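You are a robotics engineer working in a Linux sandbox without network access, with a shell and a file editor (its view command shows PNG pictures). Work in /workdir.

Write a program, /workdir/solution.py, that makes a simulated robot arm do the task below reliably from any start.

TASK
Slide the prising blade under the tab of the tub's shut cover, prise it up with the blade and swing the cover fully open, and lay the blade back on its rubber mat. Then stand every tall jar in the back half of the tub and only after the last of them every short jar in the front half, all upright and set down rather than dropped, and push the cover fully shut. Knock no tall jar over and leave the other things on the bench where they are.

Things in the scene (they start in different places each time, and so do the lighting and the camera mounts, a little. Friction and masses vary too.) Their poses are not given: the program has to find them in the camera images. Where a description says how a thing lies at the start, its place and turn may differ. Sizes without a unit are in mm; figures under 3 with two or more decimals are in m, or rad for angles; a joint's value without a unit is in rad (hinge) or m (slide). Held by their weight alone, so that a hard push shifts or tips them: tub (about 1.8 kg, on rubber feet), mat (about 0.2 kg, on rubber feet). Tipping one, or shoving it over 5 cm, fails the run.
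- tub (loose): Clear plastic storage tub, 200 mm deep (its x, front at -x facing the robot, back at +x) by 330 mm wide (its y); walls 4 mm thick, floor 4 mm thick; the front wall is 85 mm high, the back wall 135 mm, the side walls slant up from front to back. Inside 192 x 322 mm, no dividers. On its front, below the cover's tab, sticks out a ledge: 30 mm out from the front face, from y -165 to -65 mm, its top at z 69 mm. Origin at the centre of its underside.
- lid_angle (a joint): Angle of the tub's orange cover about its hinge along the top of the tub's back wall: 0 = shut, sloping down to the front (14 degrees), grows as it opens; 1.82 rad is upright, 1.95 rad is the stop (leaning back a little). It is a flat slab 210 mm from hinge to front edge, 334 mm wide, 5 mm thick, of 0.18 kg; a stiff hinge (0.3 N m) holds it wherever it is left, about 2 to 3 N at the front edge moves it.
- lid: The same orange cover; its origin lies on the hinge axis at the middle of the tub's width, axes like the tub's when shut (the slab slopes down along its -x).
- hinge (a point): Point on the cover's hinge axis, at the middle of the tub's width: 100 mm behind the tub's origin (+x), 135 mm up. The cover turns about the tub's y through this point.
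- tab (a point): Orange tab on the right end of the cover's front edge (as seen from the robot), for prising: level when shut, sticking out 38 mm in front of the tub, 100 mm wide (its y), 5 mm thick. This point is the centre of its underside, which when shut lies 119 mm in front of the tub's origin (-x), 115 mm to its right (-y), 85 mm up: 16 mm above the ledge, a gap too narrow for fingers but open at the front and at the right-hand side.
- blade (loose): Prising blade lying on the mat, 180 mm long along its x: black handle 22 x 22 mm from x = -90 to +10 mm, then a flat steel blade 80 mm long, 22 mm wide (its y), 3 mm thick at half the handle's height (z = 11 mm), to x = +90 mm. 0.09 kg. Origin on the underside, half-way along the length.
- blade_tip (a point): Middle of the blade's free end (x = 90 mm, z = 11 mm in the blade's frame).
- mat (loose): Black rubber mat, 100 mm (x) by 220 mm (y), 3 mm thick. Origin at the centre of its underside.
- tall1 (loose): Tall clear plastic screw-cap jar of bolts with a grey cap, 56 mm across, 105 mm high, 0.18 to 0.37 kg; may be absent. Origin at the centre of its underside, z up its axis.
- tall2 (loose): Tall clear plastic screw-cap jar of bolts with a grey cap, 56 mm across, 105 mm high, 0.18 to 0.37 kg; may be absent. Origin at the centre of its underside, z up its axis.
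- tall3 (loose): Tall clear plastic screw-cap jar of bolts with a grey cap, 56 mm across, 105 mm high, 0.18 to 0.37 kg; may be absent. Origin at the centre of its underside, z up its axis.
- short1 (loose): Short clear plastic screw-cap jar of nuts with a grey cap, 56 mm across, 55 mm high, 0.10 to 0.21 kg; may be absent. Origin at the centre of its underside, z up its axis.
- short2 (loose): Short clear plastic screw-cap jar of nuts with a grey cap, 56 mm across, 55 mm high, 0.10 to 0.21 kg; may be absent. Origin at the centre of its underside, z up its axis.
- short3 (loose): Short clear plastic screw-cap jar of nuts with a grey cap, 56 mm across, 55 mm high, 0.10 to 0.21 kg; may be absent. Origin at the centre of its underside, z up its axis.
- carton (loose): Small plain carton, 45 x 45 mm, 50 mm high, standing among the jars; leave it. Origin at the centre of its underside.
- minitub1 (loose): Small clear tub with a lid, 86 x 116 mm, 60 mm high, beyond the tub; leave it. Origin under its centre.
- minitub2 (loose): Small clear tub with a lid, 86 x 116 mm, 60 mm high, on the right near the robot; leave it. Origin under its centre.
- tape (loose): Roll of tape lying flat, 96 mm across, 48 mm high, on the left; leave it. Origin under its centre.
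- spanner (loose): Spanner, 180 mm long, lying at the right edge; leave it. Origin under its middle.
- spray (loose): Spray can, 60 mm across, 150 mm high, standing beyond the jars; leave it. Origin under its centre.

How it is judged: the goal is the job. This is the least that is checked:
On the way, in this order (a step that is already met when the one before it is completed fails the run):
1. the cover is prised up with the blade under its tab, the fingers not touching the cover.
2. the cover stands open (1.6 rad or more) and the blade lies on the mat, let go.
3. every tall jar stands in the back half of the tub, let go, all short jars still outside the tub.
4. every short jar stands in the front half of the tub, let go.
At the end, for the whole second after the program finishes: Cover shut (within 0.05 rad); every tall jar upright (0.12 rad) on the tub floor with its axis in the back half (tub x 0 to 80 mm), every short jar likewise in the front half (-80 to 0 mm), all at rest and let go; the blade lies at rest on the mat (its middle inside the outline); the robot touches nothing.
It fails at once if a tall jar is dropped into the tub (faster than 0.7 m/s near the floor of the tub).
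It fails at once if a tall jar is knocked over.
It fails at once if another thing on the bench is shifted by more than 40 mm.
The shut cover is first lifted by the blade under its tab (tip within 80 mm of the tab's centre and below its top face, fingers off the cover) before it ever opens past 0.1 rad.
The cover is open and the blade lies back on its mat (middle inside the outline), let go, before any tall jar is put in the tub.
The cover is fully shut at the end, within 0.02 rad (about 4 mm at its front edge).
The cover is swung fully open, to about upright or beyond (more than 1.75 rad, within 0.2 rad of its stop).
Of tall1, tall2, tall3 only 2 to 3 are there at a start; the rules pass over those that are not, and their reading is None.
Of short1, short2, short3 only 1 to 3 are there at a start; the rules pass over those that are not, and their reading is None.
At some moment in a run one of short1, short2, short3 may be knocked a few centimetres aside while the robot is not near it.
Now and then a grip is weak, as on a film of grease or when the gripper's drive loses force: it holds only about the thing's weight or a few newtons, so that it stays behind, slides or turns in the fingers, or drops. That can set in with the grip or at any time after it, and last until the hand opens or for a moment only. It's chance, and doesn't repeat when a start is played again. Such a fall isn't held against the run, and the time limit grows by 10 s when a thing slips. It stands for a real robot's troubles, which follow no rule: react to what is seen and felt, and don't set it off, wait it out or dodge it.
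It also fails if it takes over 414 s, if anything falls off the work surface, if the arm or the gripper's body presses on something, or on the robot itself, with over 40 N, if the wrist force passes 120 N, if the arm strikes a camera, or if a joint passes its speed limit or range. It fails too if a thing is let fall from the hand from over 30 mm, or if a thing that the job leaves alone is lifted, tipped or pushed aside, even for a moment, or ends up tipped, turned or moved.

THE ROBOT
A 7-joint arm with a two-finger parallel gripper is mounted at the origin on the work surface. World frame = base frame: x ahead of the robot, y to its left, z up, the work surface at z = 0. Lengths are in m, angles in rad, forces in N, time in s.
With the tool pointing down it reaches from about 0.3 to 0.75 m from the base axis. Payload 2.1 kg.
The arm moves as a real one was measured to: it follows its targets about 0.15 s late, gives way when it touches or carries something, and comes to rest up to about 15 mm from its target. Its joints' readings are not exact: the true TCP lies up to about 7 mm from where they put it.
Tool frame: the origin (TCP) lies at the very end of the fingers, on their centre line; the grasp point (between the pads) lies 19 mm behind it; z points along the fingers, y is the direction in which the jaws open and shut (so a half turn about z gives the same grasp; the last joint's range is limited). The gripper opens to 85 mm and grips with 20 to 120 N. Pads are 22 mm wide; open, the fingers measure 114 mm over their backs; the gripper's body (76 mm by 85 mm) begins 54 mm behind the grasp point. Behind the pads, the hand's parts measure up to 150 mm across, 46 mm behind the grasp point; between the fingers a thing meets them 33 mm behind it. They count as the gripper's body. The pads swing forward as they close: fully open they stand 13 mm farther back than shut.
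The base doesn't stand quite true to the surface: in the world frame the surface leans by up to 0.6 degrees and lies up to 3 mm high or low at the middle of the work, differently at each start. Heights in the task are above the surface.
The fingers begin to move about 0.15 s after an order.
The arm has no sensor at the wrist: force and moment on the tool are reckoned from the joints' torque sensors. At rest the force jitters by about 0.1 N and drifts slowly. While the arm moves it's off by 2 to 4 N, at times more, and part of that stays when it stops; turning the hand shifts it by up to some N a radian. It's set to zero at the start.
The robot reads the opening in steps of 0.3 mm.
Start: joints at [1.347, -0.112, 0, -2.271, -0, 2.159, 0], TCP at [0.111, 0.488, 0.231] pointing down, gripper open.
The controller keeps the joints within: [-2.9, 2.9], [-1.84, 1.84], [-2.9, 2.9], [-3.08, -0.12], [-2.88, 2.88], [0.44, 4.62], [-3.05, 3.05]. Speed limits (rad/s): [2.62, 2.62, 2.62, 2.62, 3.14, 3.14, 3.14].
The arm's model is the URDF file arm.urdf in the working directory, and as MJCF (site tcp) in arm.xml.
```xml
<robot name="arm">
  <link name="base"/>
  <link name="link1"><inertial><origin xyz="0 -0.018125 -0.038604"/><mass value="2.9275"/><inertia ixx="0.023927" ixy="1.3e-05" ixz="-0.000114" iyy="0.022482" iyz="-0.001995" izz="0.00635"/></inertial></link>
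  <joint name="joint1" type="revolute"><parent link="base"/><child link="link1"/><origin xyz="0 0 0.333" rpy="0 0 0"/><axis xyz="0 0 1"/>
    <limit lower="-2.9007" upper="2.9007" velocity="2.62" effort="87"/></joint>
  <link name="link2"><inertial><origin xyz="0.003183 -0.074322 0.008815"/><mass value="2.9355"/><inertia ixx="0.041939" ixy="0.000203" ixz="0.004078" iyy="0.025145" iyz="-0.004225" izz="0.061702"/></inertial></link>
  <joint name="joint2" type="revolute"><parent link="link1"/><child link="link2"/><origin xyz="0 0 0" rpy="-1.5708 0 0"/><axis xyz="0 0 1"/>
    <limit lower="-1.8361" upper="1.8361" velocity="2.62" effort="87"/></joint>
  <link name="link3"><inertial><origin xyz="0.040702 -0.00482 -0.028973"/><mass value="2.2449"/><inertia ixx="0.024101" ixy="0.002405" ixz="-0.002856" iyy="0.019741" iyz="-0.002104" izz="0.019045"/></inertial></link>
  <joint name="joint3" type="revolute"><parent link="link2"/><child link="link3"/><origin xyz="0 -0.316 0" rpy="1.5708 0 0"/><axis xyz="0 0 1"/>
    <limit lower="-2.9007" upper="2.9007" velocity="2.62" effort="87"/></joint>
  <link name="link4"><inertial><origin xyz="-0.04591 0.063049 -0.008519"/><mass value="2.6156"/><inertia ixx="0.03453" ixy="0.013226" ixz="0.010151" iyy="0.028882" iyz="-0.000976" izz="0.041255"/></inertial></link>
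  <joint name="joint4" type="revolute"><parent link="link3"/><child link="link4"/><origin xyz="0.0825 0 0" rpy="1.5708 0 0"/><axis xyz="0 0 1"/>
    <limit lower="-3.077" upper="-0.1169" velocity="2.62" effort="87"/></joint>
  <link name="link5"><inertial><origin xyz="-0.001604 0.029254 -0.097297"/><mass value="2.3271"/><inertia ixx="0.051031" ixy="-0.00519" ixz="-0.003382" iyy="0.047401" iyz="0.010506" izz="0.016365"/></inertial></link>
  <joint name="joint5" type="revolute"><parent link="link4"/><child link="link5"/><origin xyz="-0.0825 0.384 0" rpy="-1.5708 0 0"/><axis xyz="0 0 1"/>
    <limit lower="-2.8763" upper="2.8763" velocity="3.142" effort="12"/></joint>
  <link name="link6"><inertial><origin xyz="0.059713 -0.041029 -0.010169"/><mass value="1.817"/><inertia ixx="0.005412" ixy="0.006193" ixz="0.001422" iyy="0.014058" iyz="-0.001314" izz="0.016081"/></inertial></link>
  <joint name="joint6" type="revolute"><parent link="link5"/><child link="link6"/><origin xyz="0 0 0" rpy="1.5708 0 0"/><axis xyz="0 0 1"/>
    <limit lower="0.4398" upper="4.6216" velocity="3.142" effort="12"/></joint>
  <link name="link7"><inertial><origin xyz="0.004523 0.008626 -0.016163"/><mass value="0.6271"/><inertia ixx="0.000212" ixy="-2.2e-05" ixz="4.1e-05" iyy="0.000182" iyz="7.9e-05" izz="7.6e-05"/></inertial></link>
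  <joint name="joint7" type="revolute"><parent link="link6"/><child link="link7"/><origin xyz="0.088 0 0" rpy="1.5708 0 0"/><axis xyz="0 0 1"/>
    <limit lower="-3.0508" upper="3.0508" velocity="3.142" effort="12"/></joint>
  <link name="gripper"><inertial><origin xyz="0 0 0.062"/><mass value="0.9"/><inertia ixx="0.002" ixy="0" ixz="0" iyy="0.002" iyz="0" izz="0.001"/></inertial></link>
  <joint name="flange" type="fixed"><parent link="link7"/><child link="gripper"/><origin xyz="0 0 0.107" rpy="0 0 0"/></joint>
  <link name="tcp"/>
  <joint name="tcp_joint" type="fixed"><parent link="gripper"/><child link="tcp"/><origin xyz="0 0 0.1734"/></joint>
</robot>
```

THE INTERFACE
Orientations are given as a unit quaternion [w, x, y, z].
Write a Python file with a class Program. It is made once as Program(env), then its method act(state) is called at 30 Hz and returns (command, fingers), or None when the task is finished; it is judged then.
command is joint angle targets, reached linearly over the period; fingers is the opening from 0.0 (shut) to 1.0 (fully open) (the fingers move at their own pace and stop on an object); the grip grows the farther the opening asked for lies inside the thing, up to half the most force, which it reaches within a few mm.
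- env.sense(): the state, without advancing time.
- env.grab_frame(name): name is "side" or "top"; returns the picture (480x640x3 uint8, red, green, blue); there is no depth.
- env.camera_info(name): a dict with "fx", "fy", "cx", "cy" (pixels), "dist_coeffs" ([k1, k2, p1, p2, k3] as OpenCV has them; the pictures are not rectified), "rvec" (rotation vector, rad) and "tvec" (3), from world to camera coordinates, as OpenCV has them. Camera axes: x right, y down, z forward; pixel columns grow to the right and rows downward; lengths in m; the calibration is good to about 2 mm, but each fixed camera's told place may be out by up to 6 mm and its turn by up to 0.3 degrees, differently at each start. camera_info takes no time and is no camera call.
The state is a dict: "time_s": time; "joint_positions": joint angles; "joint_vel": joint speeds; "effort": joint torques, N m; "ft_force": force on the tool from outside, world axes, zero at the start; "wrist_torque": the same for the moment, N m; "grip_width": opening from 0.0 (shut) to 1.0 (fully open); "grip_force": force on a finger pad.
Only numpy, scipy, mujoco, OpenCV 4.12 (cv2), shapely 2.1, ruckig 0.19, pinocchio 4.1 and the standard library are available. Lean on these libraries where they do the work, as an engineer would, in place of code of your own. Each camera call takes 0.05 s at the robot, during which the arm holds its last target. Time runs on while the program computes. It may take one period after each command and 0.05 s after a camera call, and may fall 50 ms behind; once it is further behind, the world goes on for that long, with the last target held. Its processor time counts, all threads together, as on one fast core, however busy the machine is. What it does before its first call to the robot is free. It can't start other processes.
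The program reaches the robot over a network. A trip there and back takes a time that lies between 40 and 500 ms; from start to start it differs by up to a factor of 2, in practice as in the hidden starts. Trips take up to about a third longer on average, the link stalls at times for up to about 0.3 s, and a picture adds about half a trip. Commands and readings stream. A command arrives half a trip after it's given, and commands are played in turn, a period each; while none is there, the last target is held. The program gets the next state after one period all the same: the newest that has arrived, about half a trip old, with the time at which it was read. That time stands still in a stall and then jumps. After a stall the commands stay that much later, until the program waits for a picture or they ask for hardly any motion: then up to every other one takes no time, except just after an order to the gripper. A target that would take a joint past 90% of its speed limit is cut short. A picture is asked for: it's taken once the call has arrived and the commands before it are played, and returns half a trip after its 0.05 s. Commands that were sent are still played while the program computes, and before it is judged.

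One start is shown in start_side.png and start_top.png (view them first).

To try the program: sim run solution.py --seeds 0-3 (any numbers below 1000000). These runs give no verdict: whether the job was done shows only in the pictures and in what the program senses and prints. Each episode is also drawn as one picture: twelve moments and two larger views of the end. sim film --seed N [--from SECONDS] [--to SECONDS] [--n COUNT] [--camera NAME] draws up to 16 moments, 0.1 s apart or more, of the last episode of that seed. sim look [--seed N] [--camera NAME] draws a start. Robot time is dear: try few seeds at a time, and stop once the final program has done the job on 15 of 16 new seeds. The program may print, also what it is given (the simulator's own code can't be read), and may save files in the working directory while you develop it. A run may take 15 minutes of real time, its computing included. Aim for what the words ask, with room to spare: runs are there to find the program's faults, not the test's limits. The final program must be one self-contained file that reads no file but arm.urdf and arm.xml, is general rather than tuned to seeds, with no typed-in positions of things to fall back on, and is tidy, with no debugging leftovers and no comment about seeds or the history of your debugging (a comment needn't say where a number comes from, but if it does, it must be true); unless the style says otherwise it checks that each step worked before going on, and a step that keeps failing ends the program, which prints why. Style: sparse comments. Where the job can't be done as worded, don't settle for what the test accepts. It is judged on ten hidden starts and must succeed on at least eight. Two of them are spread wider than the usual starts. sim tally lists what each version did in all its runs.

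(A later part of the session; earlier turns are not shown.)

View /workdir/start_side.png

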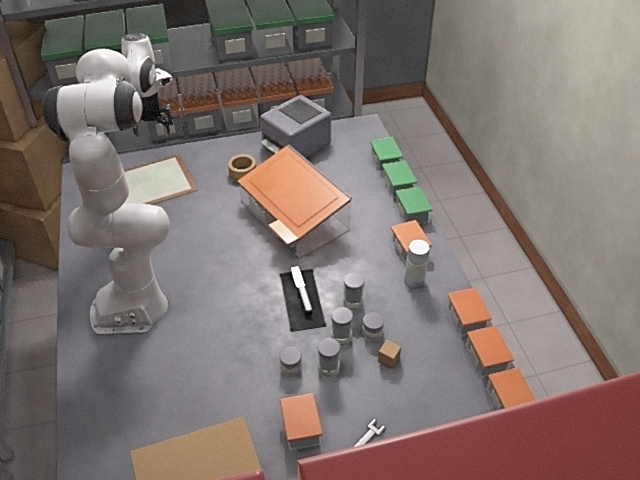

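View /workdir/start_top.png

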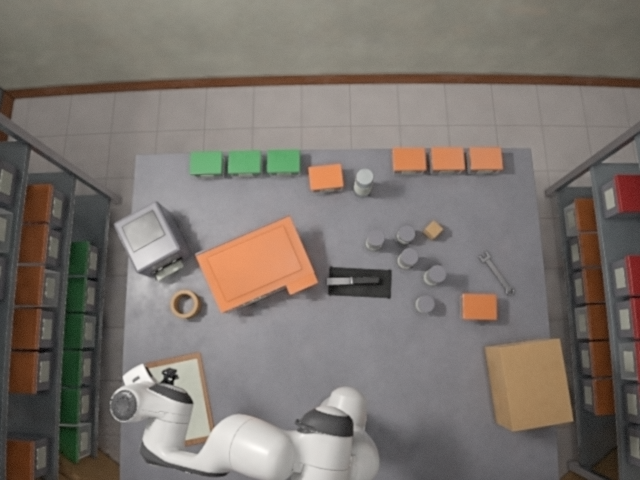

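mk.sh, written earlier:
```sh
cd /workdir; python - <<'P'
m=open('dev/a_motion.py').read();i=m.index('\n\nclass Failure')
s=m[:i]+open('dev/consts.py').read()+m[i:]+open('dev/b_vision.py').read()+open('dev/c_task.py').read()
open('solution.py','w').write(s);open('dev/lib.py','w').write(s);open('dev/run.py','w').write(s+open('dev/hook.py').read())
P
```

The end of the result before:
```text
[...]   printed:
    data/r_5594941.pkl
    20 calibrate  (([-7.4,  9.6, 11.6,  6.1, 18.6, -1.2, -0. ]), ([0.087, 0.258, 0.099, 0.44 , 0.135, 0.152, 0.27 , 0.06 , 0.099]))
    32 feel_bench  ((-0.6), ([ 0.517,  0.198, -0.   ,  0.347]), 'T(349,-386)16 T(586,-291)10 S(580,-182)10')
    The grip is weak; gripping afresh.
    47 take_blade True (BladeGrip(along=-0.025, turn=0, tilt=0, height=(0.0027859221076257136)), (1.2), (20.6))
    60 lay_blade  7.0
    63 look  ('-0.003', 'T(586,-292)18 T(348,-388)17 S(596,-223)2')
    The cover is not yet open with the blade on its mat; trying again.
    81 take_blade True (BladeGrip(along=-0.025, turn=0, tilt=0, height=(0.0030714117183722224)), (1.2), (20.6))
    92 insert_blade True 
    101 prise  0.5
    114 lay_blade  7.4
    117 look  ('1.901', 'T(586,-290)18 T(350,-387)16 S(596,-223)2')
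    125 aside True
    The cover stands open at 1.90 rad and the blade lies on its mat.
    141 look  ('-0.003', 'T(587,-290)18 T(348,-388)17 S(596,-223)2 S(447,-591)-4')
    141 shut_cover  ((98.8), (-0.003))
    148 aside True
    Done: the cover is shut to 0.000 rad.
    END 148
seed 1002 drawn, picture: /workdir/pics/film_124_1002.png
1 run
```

```bash
cd /workdir && cat > dev/k3.py <<'P'
from off import *
S=pickle.load(open('data/scenes.pkl','rb'))+pickle.load(open('data/scenes2.pkl','rb'))
L=np.array([local(s[2][:3],s[1])[:2] for s in S]);tip=np.array([np.abs(local(placed([.09,0,0],s[2]),s[1])[:2]) for s in S])
print(np.sort(np.abs(L[:,1]))[-14:]*1e3);o=np.r_[np.argsort(-np.abs(L[:,1]))[:6],np.argsort(-tip[:,1])[:3],np.argsort(-tip[:,0])[:3]];T=[]
for s in o:
    top,side,tub,mat,q=views(s);b=find_blade_on_mat(top,mat)
    u=top.camera.project(mat[:3]);M=np.c_[np.eye(2)*3.5,[220,120]-3.5*u];w=(255*(cv2.warpAffine(top.rgb,M,(440,240),flags=cv2.INTER_CUBIC).clip(0)/255)**.6).clip(0,255).astype(np.uint8)
    for P in(box([-.09,.01],[-.011,.011],[.022]),box([.01,.09],[-.011,.011],[.0125])):
        cv2.polylines(w,[(np.array(top.camera.outline([placed(P,b)]).exterior.coords)*3.5+M[:,2]).round().astype(np.int32)],True,(0,255,0))
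    cv2.putText(w,str(s),(3,14),0,.5,(255,0,0),2);T.append(w)
cv2.imwrite('/tmp/T.png',np.vstack([np.hstack(T[i:i+4]) for i in range(0,12,4)])[...,::-1])
P
python dev/k3.py
```

View /tmp/T.png

```text
[32.43 33.53 33.86 34.32 36.98 37.19 37.58 38.11 43.97 45.21 51.12 51.75 78.63 93.1 ]
```

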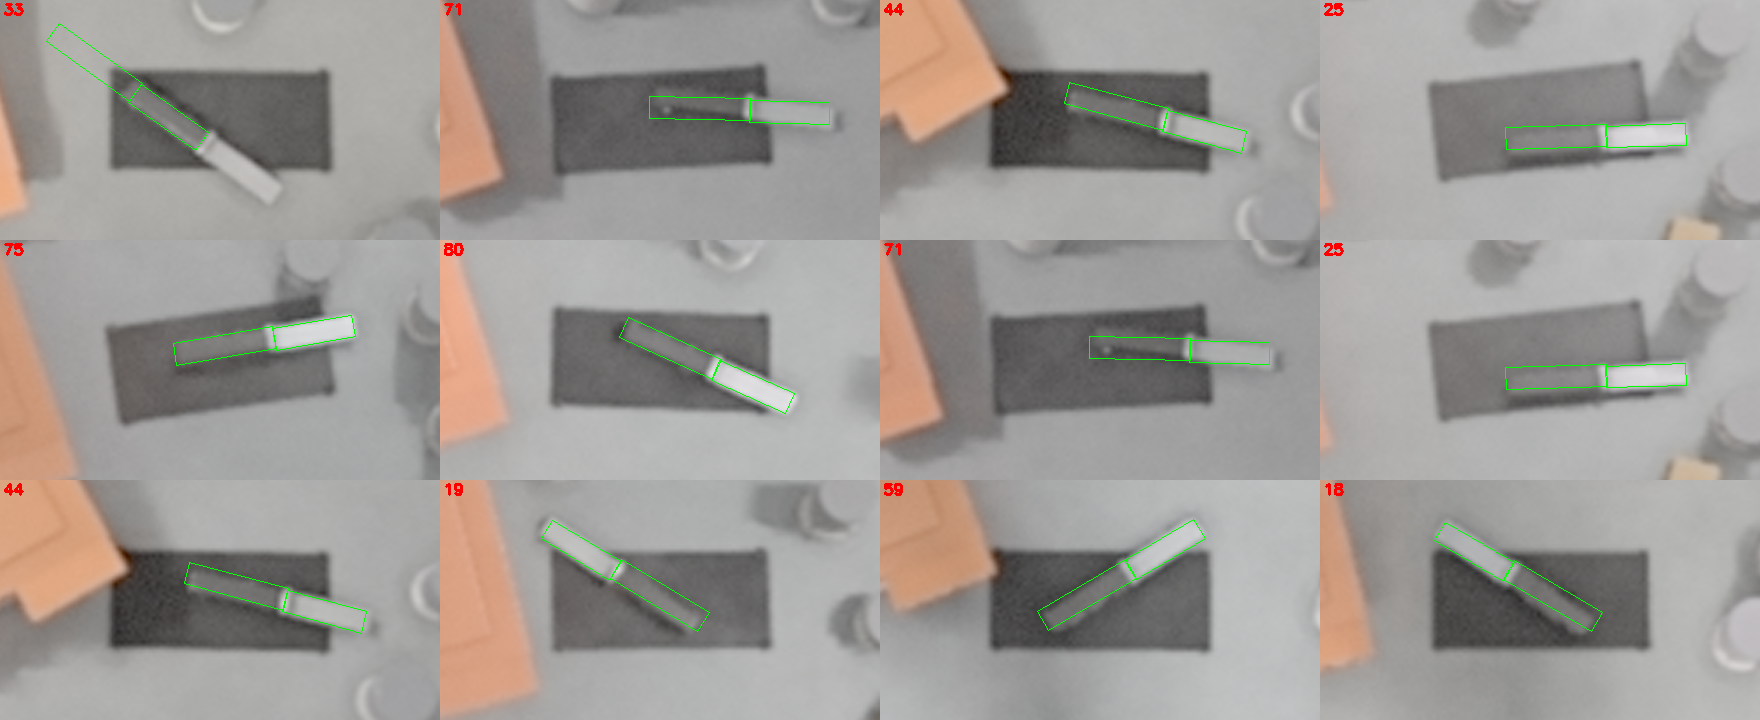

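```bash
cd /workdir && cp solution.py dev/oldlib.py && python - <<'P'
t=open('dev/b_vision.py').read()
i=t.index("def find_blade_on_mat");j=t.index("def find_fallen_blade")
t=t[:i]+'''def blade_likeness(top, origins, yaw):
    """How much the picture shows parallel edges, and steel brighter than the handle, for a blade at each origin."""
    def world(curves):
        return origins[:, None, None] + placed(curves, np.array([0, 0, 0, yaw]))

    def lines(start, stop, ys, z):
        return world([np.linspace([start, y, z], [stop, y, z], 6) for y in ys])

    steel, handle = (sample(top.log[..., 1], top.camera.project(lines(*span, [0], z)))
                     for span, z in (((0.016, 0.084), 0.0125), ((-0.078, -0.005), 0.022)))
    return (np.tanh(3 * (steel.min(axis=(1, 2)) - handle.max(axis=(1, 2))))
            + top.alignment(lines(0.012, 0.09, [-0.011, 0.011], 0.0125)).mean(axis=2).min(axis=1)
            + 0.4 * top.alignment(lines(-0.08, 0, [-0.011, 0.011], 0.018)).mean(axis=(1, 2)))


def find_blade_on_mat(top, mat):
    """The blade's frame, if its middle lies on the mat, or None."""
    z = mat[2] + MAT_THICKNESS
    origins = placed(box(np.arange(-0.052, 0.053, 0.004), np.arange(-0.11, 0.111, 0.004), [MAT_THICKNESS]), mat)
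    origin, yaw, _ = best_pose(lambda *at: blade_likeness(top, *at), origins, np.arange(-np.pi, np.pi, 0.07))
    origin, yaw, score = best_pose(lambda *at: blade_likeness(top, *at), around(origin, 0.004), yaw + np.linspace(-0.07, 0.07, 9))
    print("%.2f" % score, end=" ")
    if score < 1.2:
        return None
    shifts = np.arange(-0.015, 0.015, 0.001)
    behind, ahead = (sample(top.grey, top.camera.project(placed(
        shifts[:, None, None] * [1, 0, 0] + box(np.linspace(*span, 6), [-0.004, 0.004], [0.02]), np.r_[origin, yaw])))
        .mean(axis=1) for span in ((-0.01, 0.001), (0.003, 0.014)))
    joint = np.argmax((ahead - behind) / (behind + 20))
    blade = np.r_[origin + shifts[joint] * heading(yaw), yaw]
    flat = box([0.008, 0.09], [-0.011, 0.011], [0.0125])

    def frame(v):
        return blade + np.r_[v[0] * heading(yaw + np.pi / 2), v[1]]

    fit = fit_outline([(top.camera, top.grey / (ahead - behind)[joint])], lambda v: [placed(flat, frame(v))], [0, 0],
                      [0.003, 0.05], 0.25, (2.5, 1.5))[0]
    return frame(fit)


'''+t[j:]
def rep(a,b,n=1):
    global t
    assert t.count(a)>=1,a
    t=t.replace(a,b)
rep("    z = mat[2] + MAT_THICKNESS\n    origins","    origins")
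rep('''def find_tub(''','''def grid(reach, step):
    steps = np.arange(-reach, reach + step / 2, step)
    return np.stack(np.meshgrid(steps, steps), axis=-1).reshape(-1, 2)


def around(point, reach):
    return point + np.pad(grid(reach, reach / 5), ((0, 0), (0, 1)))


def best_pose(likeness, points, yaws):
    """The point and yaw of greatest likeness(points, yaw), and that likeness."""
    scores = np.array([likeness(points, yaw) for yaw in yaws])
    row, column = np.unravel_index(scores.argmax(), scores.shape)
    return points[column], yaws[row], scores.max()


def find_tub(''')
i=t.rindex("def grid(");j=t.index("def sight_fingers");t=t[:i]+t[j:]
i=t.index("    def search(centres, yaws):");j=t.index("    return np.r_[centre, yaw] if score")
t=t[:i]+'''    def likeness(points, yaw):
        return sum(lying_likeness(view, points, yaw, height) for view in (top, side))

    centre, yaw, _ = best_pose(likeness, centres, np.arange(-np.pi, np.pi, 0.2))
    for reach, turn in ((0.01, 0.4), (0.004, 0.12)):
        centre, yaw, score = best_pose(likeness, around(centre, reach), yaw + np.linspace(-turn, turn, 9))
'''+t[j:]
rep("around, within = (sample","without, within = (sample");rep("np.tanh(2 * (around - within) / (around + 15))","np.tanh(2 * (without - within) / (without + 15))")
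rep("cap, around, skirt","cap, beside, skirt");rep("np.abs(cap - around), np.maximum(cap - around, 0)","np.abs(cap - beside), np.maximum(cap - beside, 0)")
open('dev/b_vision.py','w').write(t)
P
sh dev/mk.sh; cat > dev/k4.py <<'P'
from off import *
import oldlib,time,io,contextlib
from multiprocessing import Pool
def one(a):
    if isinstance(a,int):top,_,_,mat,_=views(a)
    else:
        s,t=a.split(':');D=pickle.load(open(f'data/run{s}.pkl','rb'));c=Camera(D['info']['top'],17);c.centre,c.rotation=D['cams']['top'];top=View(c,min([x for x in D['shots'] if x[0]=='top'],key=lambda x:abs(x[1]-float(t)))[4]);mat=D['mat']
    f=io.StringIO();t=time.time()
    with contextlib.redirect_stdout(f):b=find_blade_on_mat(top,mat)
    t=time.time()-t;o=oldlib.find_blade_on_mat(top,mat)
    return a,f.getvalue(),(None if b is None or o is None else np.r_[local(b[:3],o)[:2]*1e3,wrap(b[3]-o[3])*100]),b is not None,o is not None,round(t,1)
if __name__=='__main__':
    R=Pool(4).map(one,list(range(88))+['54:48','55:46','56:60','57:64','56:93','60:148','63:100','1002:63','1002:117','3:300','4:150','5:150','52:250','53:300','60:34','58:100'])
    for r in R:
        if isinstance(r[0],str) or r[2] is None or np.abs(r[2]).max()>1.5 or float(r[1])<1.75:print(*r)
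P
OMP_NUM_THREADS=1 python dev/k4.py
```

```text
1 2.27  [ 0.17 -1.59  2.98] True True 1.0
2 2.32  [ 0.23 -0.91  1.78] True True 0.9
3 2.08  [ 0.35  2.32 -4.51] True True 0.9
4 2.31  [ 1.28 -1.07  2.1 ] True True 0.8
5 2.25  [-0.83 -1.42  2.65] True True 1.0
7 2.34  [-0.29 -2.04  4.29] True True 0.9
8 2.31  [ 0.57  2.36 -4.06] True True 1.0
13 2.32  [ 0.18 -3.67  7.16] True True 1.1
14 2.36  [-0.85  1.28 -2.16] True True 0.9
16 2.28  [ 0.41  1.78 -3.31] True True 1.0
18 2.26  [ 0.41  3.22 -6.61] True True 0.8
19 2.15  [ 0.34  2.03 -3.88] True True 1.2
21 2.32  [ 0.05 -1.2   2.38] True True 0.9
22 2.34  [-0.41 -1.43  2.83] True True 0.9
23 2.31  [ 0.09 -1.37  2.53] True True 0.9
25 2.29  [ 1.31 -2.74  5.42] True True 1.0
26 2.15  [ 0.74  1.06 -1.98] True True 1.1
27 2.34  [ 0.89  0.74 -1.51] True True 1.0
28 2.33  [-0.51 -2.14  4.02] True True 1.0
31 2.33  [-0.13 -0.88  1.57] True True 0.9
33 2.28  [88.16 -0.15  0.77] True True 0.8
34 2.18  [-0.28  1.42 -2.67] True True 0.9
35 2.29  [ 0.22  2.31 -4.14] True True 1.0
36 2.25  [ 0.52 -2.14  4.09] True True 1.0
37 2.23  [-0.26 -0.95  1.96] True True 1.0
39 2.34  [-0.19 -1.78  3.37] True True 0.9
40 2.28  [-0.16  1.65 -3.13] True True 1.0
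41 2.34  [ 0.95 -1.98  4.3 ] True True 0.9
42 2.19  [ 0.68 -0.97  1.98] True True 0.9
43 2.23  [ 0.47 -2.2   4.2 ] True True 1.1
44 2.26  [ 1.04 -1.81  3.73] True True 0.9
45 2.28  [ -1.35   5.55 -10.38] True True 0.9
47 2.36  [ 0.8  -1.61  3.24] True True 0.9
48 2.22  [-1.72  1.16 -2.11] True True 1.0
50 2.30  [-0.26 -2.5   4.72] True True 1.1
51 2.28  [ 0.39 -1.08  1.89] True True 0.9
52 2.35  [ 0.86 -1.03  1.53] True True 0.8
54 2.33  [ 1.4  -1.89  3.44] True True 0.9
55 2.35  [ 0.91  1.12 -2.28] True True 1.0
56 2.28  [ 0.9   2.05 -3.9 ] True True 1.0
57 2.33  [-0.27  1.76 -3.4 ] True True 1.0
58 2.35  [ 0.05  2.04 -3.69] True True 0.9
59 2.29  [ 0.26 -1.9   4.65] True True 1.0
62 2.15  [ 0.93 -1.03  1.89] True True 0.9
63 2.26  [-0.34  0.94 -1.51] True True 0.9
64 2.26  [ 0.01  1.7  -3.29] True True 0.9
65 2.31  [ 1.04  2.74 -5.47] True True 0.9
66 2.32  [ 0.    2.27 -4.15] True True 0.9
68 2.32  [-0.67  1.43 -2.78] True True 1.1
70 2.27  [ 1.67 -1.99  4.24] True True 1.0
71 2.18  [  0.78   4.08 -10.49] True True 0.9
72 2.30  [ 0.35 -2.01  4.04] True True 0.8
73 2.31  [ 0.6   1.83 -3.37] True True 0.9
74 2.13  [ 0.72  1.53 -2.86] True True 0.8
78 2.29  [-0.44 -1.    2.08] True True 1.0
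82 2.35  [-0.11  1.89 -3.88] True True 1.0
84 2.30  [ 0.61 -0.89  1.71] True True 0.9
85 2.30  [-0.34 -1.51  2.85] True True 1.1
86 2.30  [-0.32  1.32 -2.52] True True 0.9
87 2.24  [-0.07  2.19 -4.2 ] True True 0.9
54:48 1.72  None True False 1.0
55:46 2.18  None True False 1.1
56:60 1.82  None True False 0.9
57:64 1.80  None True False 0.9
56:93 2.21  [ 20.2   -2.29 293.11] True True 1.0
60:148 1.83  None True False 0.9
63:100 1.93  None True False 1.0
1002:63 2.32  [-0.03  0.35 -0.51] True True 0.9
1002:117 2.31  [ 0.35 -0.79  1.36] True True 0.8
3:300 2.32  [-0.45  0.63 -1.23] True True 0.9
4:150 2.21  [ 1.26  2.05 -3.58] True True 0.8
5:150 2.29  [-0.55  1.19 -2.26] True True 0.9
52:250 2.30  [ 0.42 -0.23  0.46] True True 1.0
53:300 2.24  [ 0.59 -2.92  5.73] True True 0.9
60:34 2.28  [-0.46 -1.09  2.28] True True 0.9
58:100 2.24  [ 0.83  1.85 -3.44] True True 1.0
```

```bash
cd /workdir && sed -i 's/\[0.003, 0.05\], 0.25, (2.5, 1.5))/[0.01, 0.4], 0.25, (2.5, 2, 1.5))/' dev/b_vision.py dev/oldlib.py; sh dev/mk.sh; OMP_NUM_THREADS=1 python dev/k4.py; sed -i "s/b=find_blade_on_mat(v,D\['mat'\]);print(a,b,end=' ');b=find_fallen_blade(v,D\['mat'\],HOME\[:3\])/b=find_blade_on_mat(v,D['mat'])/; s/np.array(\[.5,.05,0\]))/D['mat'][:3])/; s/2\.2/3.5/g" dev/fb.py; python dev/fb.py 54:48 55:46 56:60 57:64 56:93 60:148 63:100 53:300
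```

View /tmp/T.png

```text
25 2.29  [ 1.53 -0.24  0.48] True True 0.9
33 2.28  [88.16  0.01 -0.16] True True 1.0
45 2.28  [-1.66  0.9  -1.62] True True 0.9
48 2.22  [-1.72  0.27 -0.53] True True 1.0
70 2.27  [ 1.65 -0.27  0.7 ] True True 0.9
54:48 1.72  None True False 0.9
55:46 2.18  None True False 0.8
56:60 1.82  None True False 0.8
57:64 1.80  None True False 0.9
56:93 2.21  [ 20.69  -1.49 300.15] True True 0.8
60:148 1.83  None True False 0.9
63:100 1.93  None True False 0.9
1002:63 2.32  [-0.03  0.1  -0.2 ] True True 1.0
1002:117 2.31  [ 0.35 -0.13  0.29] True True 0.8
3:300 2.32  [-0.44  0.12 -0.25] True True 0.9
4:150 2.21  [ 1.26  0.55 -1.05] True True 0.9
5:150 2.29  [-0.54  0.11 -0.26] True True 1.0
52:250 2.30  [ 0.42 -0.06  0.1 ] True True 0.9
53:300 2.24  [ 0.57 -0.42  0.8 ] True True 0.8
60:34 2.28  [-0.46 -0.09  0.15] True True 0.9
58:100 2.24  [ 0.87  0.17 -0.27] True True 0.9
1.72 2.18 1.82 1.80 2.21 1.83 1.93 2.24
```

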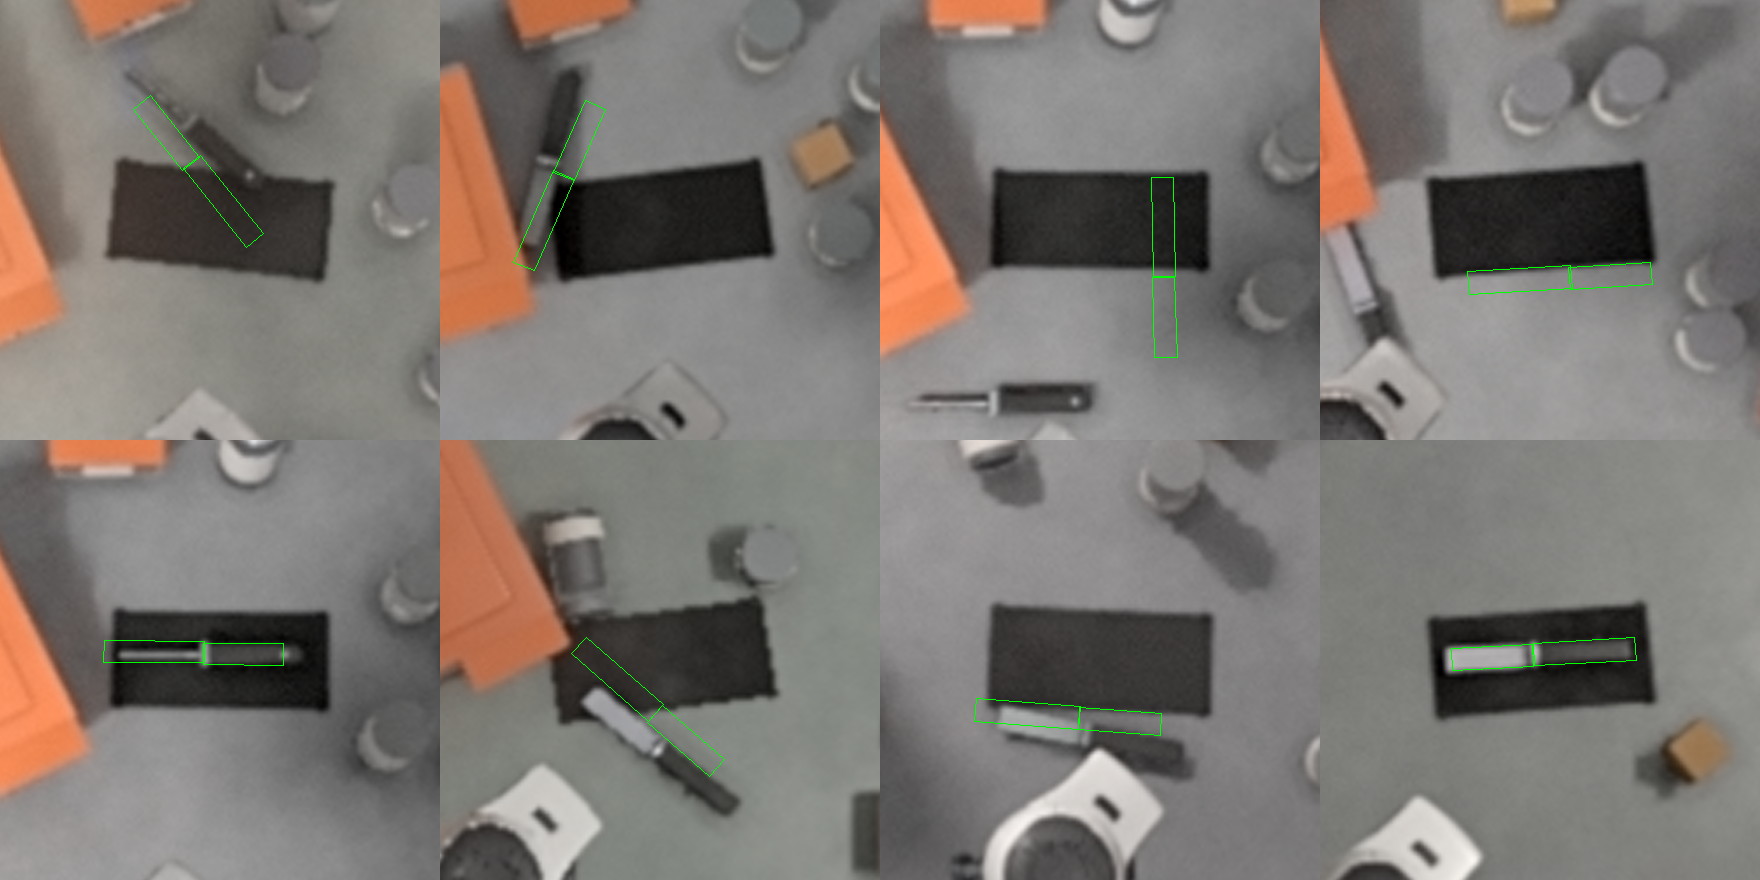

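```bash
cd /workdir && python - <<'P'
t=open('dev/b_vision.py').read()
i=t.index("    steel, handle = (sample(top.log");j=t.index("def find_blade_on_mat")
t=t[:i]+'''    def tones(*span):
        return sample(top.log[..., 1], top.camera.project(lines(*span)))

    steel, handle = tones(0.016, 0.084, [0], 0.0125), tones(-0.078, -0.005, [0], 0.022)
    ridge = (steel - tones(0.016, 0.084, [-0.02, 0.02], 0.0125)).min(axis=1)
    return (np.tanh(3 * (steel.min(axis=(1, 2)) - handle.max(axis=(1, 2)))) + np.tanh(4 * ridge.mean(axis=1))
            + top.alignment(lines(0.012, 0.09, [-0.011, 0.011], 0.0125)).mean(axis=2).min(axis=1)
            + 0.4 * top.alignment(lines(-0.08, 0, [-0.011, 0.011], 0.018)).mean(axis=(1, 2)))


'''+t[j:]
t=t.replace("How much the picture shows parallel edges, and steel brighter than the handle, for a blade at each origin.","For a blade at each origin: how clearly its edges show, and its steel outshines the handle and the ground.")
open('dev/b_vision.py','w').write(t)
P
sh dev/mk.sh; sed -i 's/<1.75/<3.0/' dev/k4.py; OMP_NUM_THREADS=1 python dev/k4.py
```

```text
25 3.28  [ 1.53 -0.24  0.48] True True 1.3
33 3.17  [87.81  0.01 -0.15] True True 1.1
45 3.28  [-1.66  0.9  -1.62] True True 1.2
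48 3.22  [-1.72  0.27 -0.53] True True 0.9
70 3.25  [ 1.65 -0.27  0.7 ] True True 0.9
71 3.07  [ 1.74  0.52 -1.21] True True 1.3
54:48 2.16  None True False 1.3
55:46 1.59  None True False 1.2
56:60 1.68  None True False 1.2
57:64 1.61  None True False 0.8
56:93 3.20  [ 20.69  -1.49 300.15] True True 0.9
60:148 2.44  None True False 1.2
63:100 2.80  None True False 1.4
1002:63 3.32  [-0.03  0.1  -0.2 ] True True 1.3
1002:117 3.31  [ 0.35 -0.13  0.29] True True 1.2
3:300 3.32  [-0.44  0.12 -0.25] True True 1.3
4:150 3.21  [ 1.26  0.55 -1.05] True True 0.8
5:150 3.29  [-0.54  0.11 -0.26] True True 1.1
52:250 3.30  [ 0.42 -0.06  0.1 ] True True 1.4
53:300 3.24  [ 0.57 -0.42  0.8 ] True True 1.3
60:34 3.28  [-0.46 -0.09  0.15] True True 1.2
58:100 3.23  [ 0.87  0.17 -0.27] True True 1.2
```

```bash
cd /workdir && python - <<'P'
def rep(a,b,n=1):
    global t
    assert t.count(a)>=1,a
    t=t.replace(a,b)
t=open('dev/b_vision.py').read()
rep('''    print("%.2f" % score, end=" ")
    if score < 1.2:''','''    if score < least:''')
rep("def find_blade_on_mat(top, mat):","def find_blade_on_mat(top, mat, least=2.6):")
rep('''    origin, yaw, _ = best_pose(lambda *at: blade_likeness(top, *at), origins, np.arange(-np.pi, np.pi, 0.07))
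    origin, yaw, score = best_pose(lambda *at: blade_likeness(top, *at), around(origin, 0.004), yaw + np.linspace(-0.07, 0.07, 9))
''','''    likeness = partial(blade_likeness, top)
    origin, yaw, _ = best_pose(likeness, origins, np.arange(-np.pi, np.pi, 0.07))
    origin, yaw, score = best_pose(likeness, around(origin, 0.004), yaw + np.linspace(-0.07, 0.07, 9))
''')
open('dev/b_vision.py','w').write(t)
t=open('dev/a_motion.py').read()
rep("import cached_property","import cached_property, partial")
open('dev/a_motion.py','w').write(t)
t=open('dev/c_task.py').read()
rep('''        self.blade = find_blade_on_mat(self.top, self.mat)
        self.shut''','''        self.blade = find_blade_on_mat(self.top, self.mat, least=2.0)
        self.shut''')
open('dev/c_task.py','w').write(t)
P
sh dev/mk.sh; awk 'length>130{print FNR": "$0}' solution.py; grep -n "print(" solution.py; export OMP_NUM_THREADS=1; python dev/k2.py | grep -vc "True True"; python dev/ly.py 61:91:109:S; unset OMP_NUM_THREADS; sim run solution.py --seeds 2000-2003 | cut -c1-200; python dev/ends.py 2000 2001 2002 2003
```

View /tmp/T.png

```text
321:            print("The grip is weak; gripping afresh.")
562:def footprint(frame, x, y):
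969:            print(f"Stopped: {reason}.")
982:        print(f"The cover stands open at {self.angle:.2f} rad and the blade lies on its mat.")
988:                print(f"A {'tall' if jar.height == TALL else 'short'} jar stands in the tub at x {x:.0f}, y {y:.0f} mm.")
991:        print(f"Done: the cover is shut to {self.angle - self.shut_reading:.3f} rad.")
1088:        obstacles = self.obstacles() + [(footprint(self.mat, [-0.05, 0.05], [-0.11, 0.11]), 0.025)]
1159:        if held and blade_parts(self.blade)[1][0].intersects(footprint(self.tub, [-0.145, -0.1], [-0.17, -0.06])):
1272:            print("The cover is not yet open with the blade on its mat; trying again.")
1430:                print("No jar was gripped there; looking again.")
1432:                print("A jar slipped or was stopped short of its place.")
1453:        obstacles = self.obstacles() + [(footprint(self.mat, [-0.05, 0.05], [-0.11, 0.11]), self.floor + 0.025)]
0
61:91:109:S [ 0.34 -0.08  0.02 -0.97] 1.2889609336853027
seed 2000: ran (279.32 s, 12.03 s of it while the program computed)
  peaks (forces smoothed over 0.04 s; joint_speed as a share of its limit): {'wrist_N': 22.71, 'joint_speed': 0.49}
  printed:
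    The cover stands open at 1.89 rad and the blade lies on its mat.
    A tall jar stands in the tub at x 52, y 82 mm.
    A tall jar stands in the tub at x 46, y -79 mm.
    A tall jar stands in the tub at x 51, y 2 mm.
    A short jar stands in the tub at x -44, y -81 mm.
    A short jar stands in the tub at x -42, y 3 mm.
    A short jar stands in the tub at x -43, y 82 mm.
    Done: the cover is shut to -0.001 rad.
seed 2001: ran (191.82 s, 8.63 s of it while the program computed)
  peaks (forces smoothed over 0.04 s; joint_speed as a share of its limit): {'wrist_N': 24.23, 'joint_speed': 0.51}
  printed:
    The cover stands open at 1.90 rad and the blade lies on its mat.
    The grip is weak; gripping afresh.
    The grip is weak; gripping afresh.
    A tall jar stands in the tub at x 53, y 77 mm.
    A tall jar stands in the tub at x 51, y -73 mm.
    A short jar stands in the tub at x -43, y 74 mm.
    Done: the cover is shut to -0.001 rad.
seed 2002: ran (251.15 s, 11.2 s of it while the program computed)
  peaks (forces smoothed over 0.04 s; joint_speed as a share of its limit): {'wrist_N': 19.19, 'joint_speed': 0.53}
  printed:
    The cover stands open at 1.89 rad and the blade lies on its mat.
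    A tall jar stands in the tub at x 50, y 75 mm.
    A short jar stands in the tub at x -46, y -77 mm.
    A short jar stands in the tub at x -46, y 82 mm.
    A short jar stands in the tub at x -44, y 3 mm.
    A tall jar stands in the tub at x 51, y -77 mm.
    Done: the cover is shut to -0.001 rad.
seed 2003: ran (197.03 s, 8.87 s of it while the program computed)
  peaks (forces smoothed over 0.04 s; joint_speed as a share of its limit): {'wrist_N': 20.44, 'joint_speed': 0.48}
  printed:
    The cover stands open at 1.90 rad and the blade lies on its mat.
    A tall jar stands in the tub at x 50, y -72 mm.
    A tall jar stands in the tub at x 53, y 74 mm.
    A short jar stands in the tub at x -46, y 78 mm.
    Done: the cover is shut to -0.001 rad.
seed 2000 drawn, picture: /workdir/pics/film_128_2000.png
seed 2001 drawn, picture: /workdir/pics/film_128_2001.png
seed 2002 drawn, picture: /workdir/pics/film_128_2002.png
seed 2003 drawn, picture: /workdir/pics/film_128_2003.png
4 run
```

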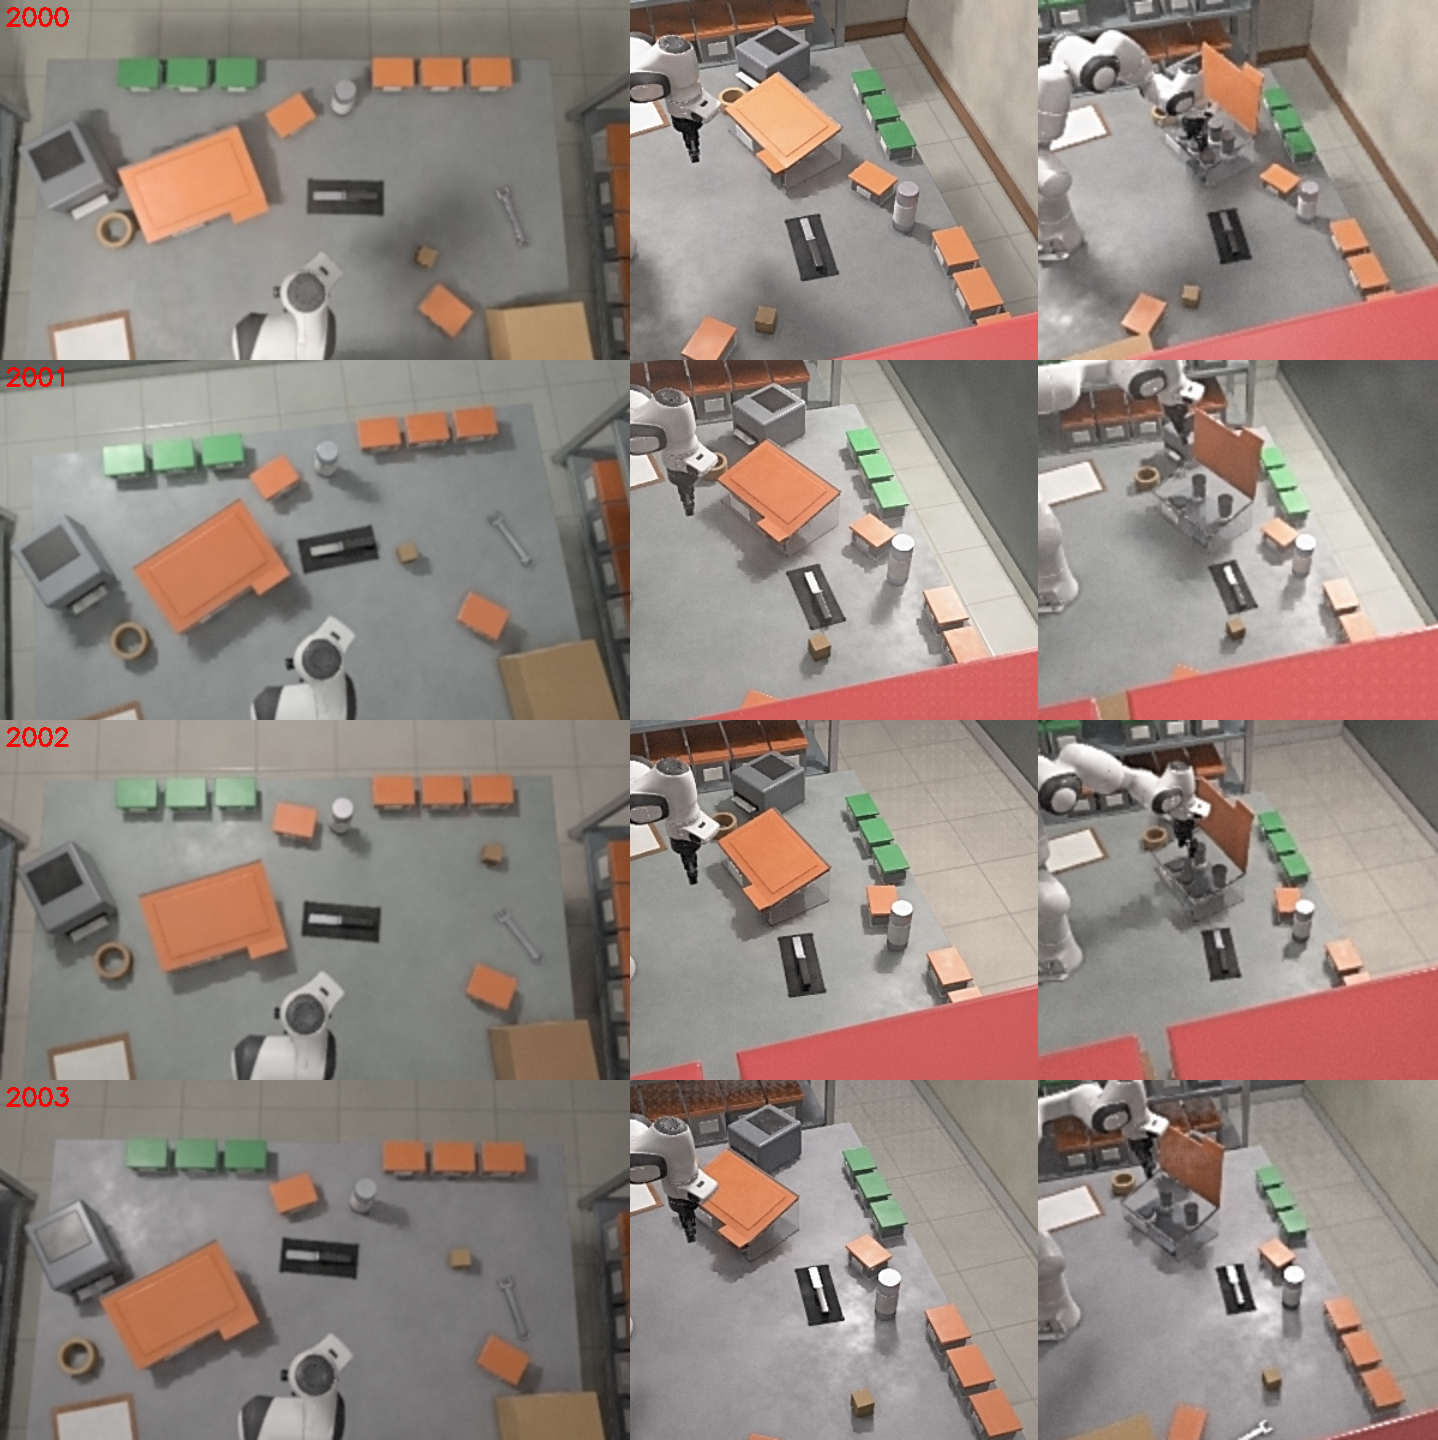

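```bash
cd /workdir && sim tally | tail -2; md5sum solution.py; sim run solution.py --seeds 2004-2007 | cut -c1-200; python dev/ends.py 2004 2005 2006 2007
```

View /tmp/T.png

```text
version 16, dev/run2.py: 1 runs, on seeds 1002; peak wrist force 19 N, highest fall 0 mm, largest shift of a thing to be left alone 0 mm
version 17, solution.py as it stands: 4 runs, on seeds 2000-2003; peak wrist force 24 N, highest fall 0 mm, largest shift of a thing to be left alone 0 mm
a13ebfe9a74fe7ad5fc36ab05f62ab94  solution.py
seed 2004: ran (278.85 s, 11.47 s of it while the program computed)
  peaks (forces smoothed over 0.04 s; joint_speed as a share of its limit): {'wrist_N': 25.25, 'joint_speed': 0.55}
  printed:
    The cover stands open at 1.89 rad and the blade lies on its mat.
    A tall jar stands in the tub at x 52, y 1 mm.
    A tall jar stands in the tub at x 49, y 80 mm.
    A tall jar stands in the tub at x 47, y -80 mm.
    A short jar stands in the tub at x -40, y -1 mm.
    A short jar stands in the tub at x -42, y -81 mm.
    A short jar stands in the tub at x -43, y 79 mm.
    Done: the cover is shut to -0.001 rad.
seed 2005: ran (249.22 s, 11.42 s of it while the program computed)
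  peaks (forces smoothed over 0.04 s; joint_speed as a share of its limit): {'wrist_N': 21.79, 'joint_speed': 0.49}
  printed:
    The cover stands open at 1.90 rad and the blade lies on its mat.
    A jar slipped or was stopped short of its place.
    No jar was gripped there; looking again.
    A short jar stands in the tub at x -44, y -73 mm.
    A short jar stands in the tub at x -43, y 75 mm.
    A tall jar stands in the tub at x 51, y -74 mm.
    A tall jar stands in the tub at x 53, y 78 mm.
    Done: the cover is shut to -0.002 rad.
seed 2006: ran (224.13 s, 10.03 s of it while the program computed)
  peaks (forces smoothed over 0.04 s; joint_speed as a share of its limit): {'wrist_N': 18.89, 'joint_speed': 0.51}
  printed:
    The cover stands open at 1.90 rad and the blade lies on its mat.
    A tall jar stands in the tub at x 53, y -0 mm.
    A tall jar stands in the tub at x 53, y -81 mm.
    A short jar stands in the tub at x -43, y 77 mm.
    A tall jar stands in the tub at x 51, y 80 mm.
    Done: the cover is shut to -0.003 rad.
seed 2007: ran (227.64 s, 9.87 s of it while the program computed)
  peaks (forces smoothed over 0.04 s; joint_speed as a share of its limit): {'wrist_N': 17.38, 'joint_speed': 0.47}
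  printed:
    The cover stands open at 1.90 rad and the blade lies on its mat.
    A tall jar stands in the tub at x 48, y 1 mm.
    A tall jar stands in the tub at x 51, y -79 mm.
    A tall jar stands in the tub at x 48, y 81 mm.
    A short jar stands in the tub at x -45, y 76 mm.
    Done: the cover is shut to -0.000 rad.
seed 2004 drawn, picture: /workdir/pics/film_132_2004.png
seed 2005 drawn, picture: /workdir/pics/film_132_2005.png
seed 2006 drawn, picture: /workdir/pics/film_132_2006.png
seed 2007 drawn, picture: /workdir/pics/film_132_2007.png
4 run
```

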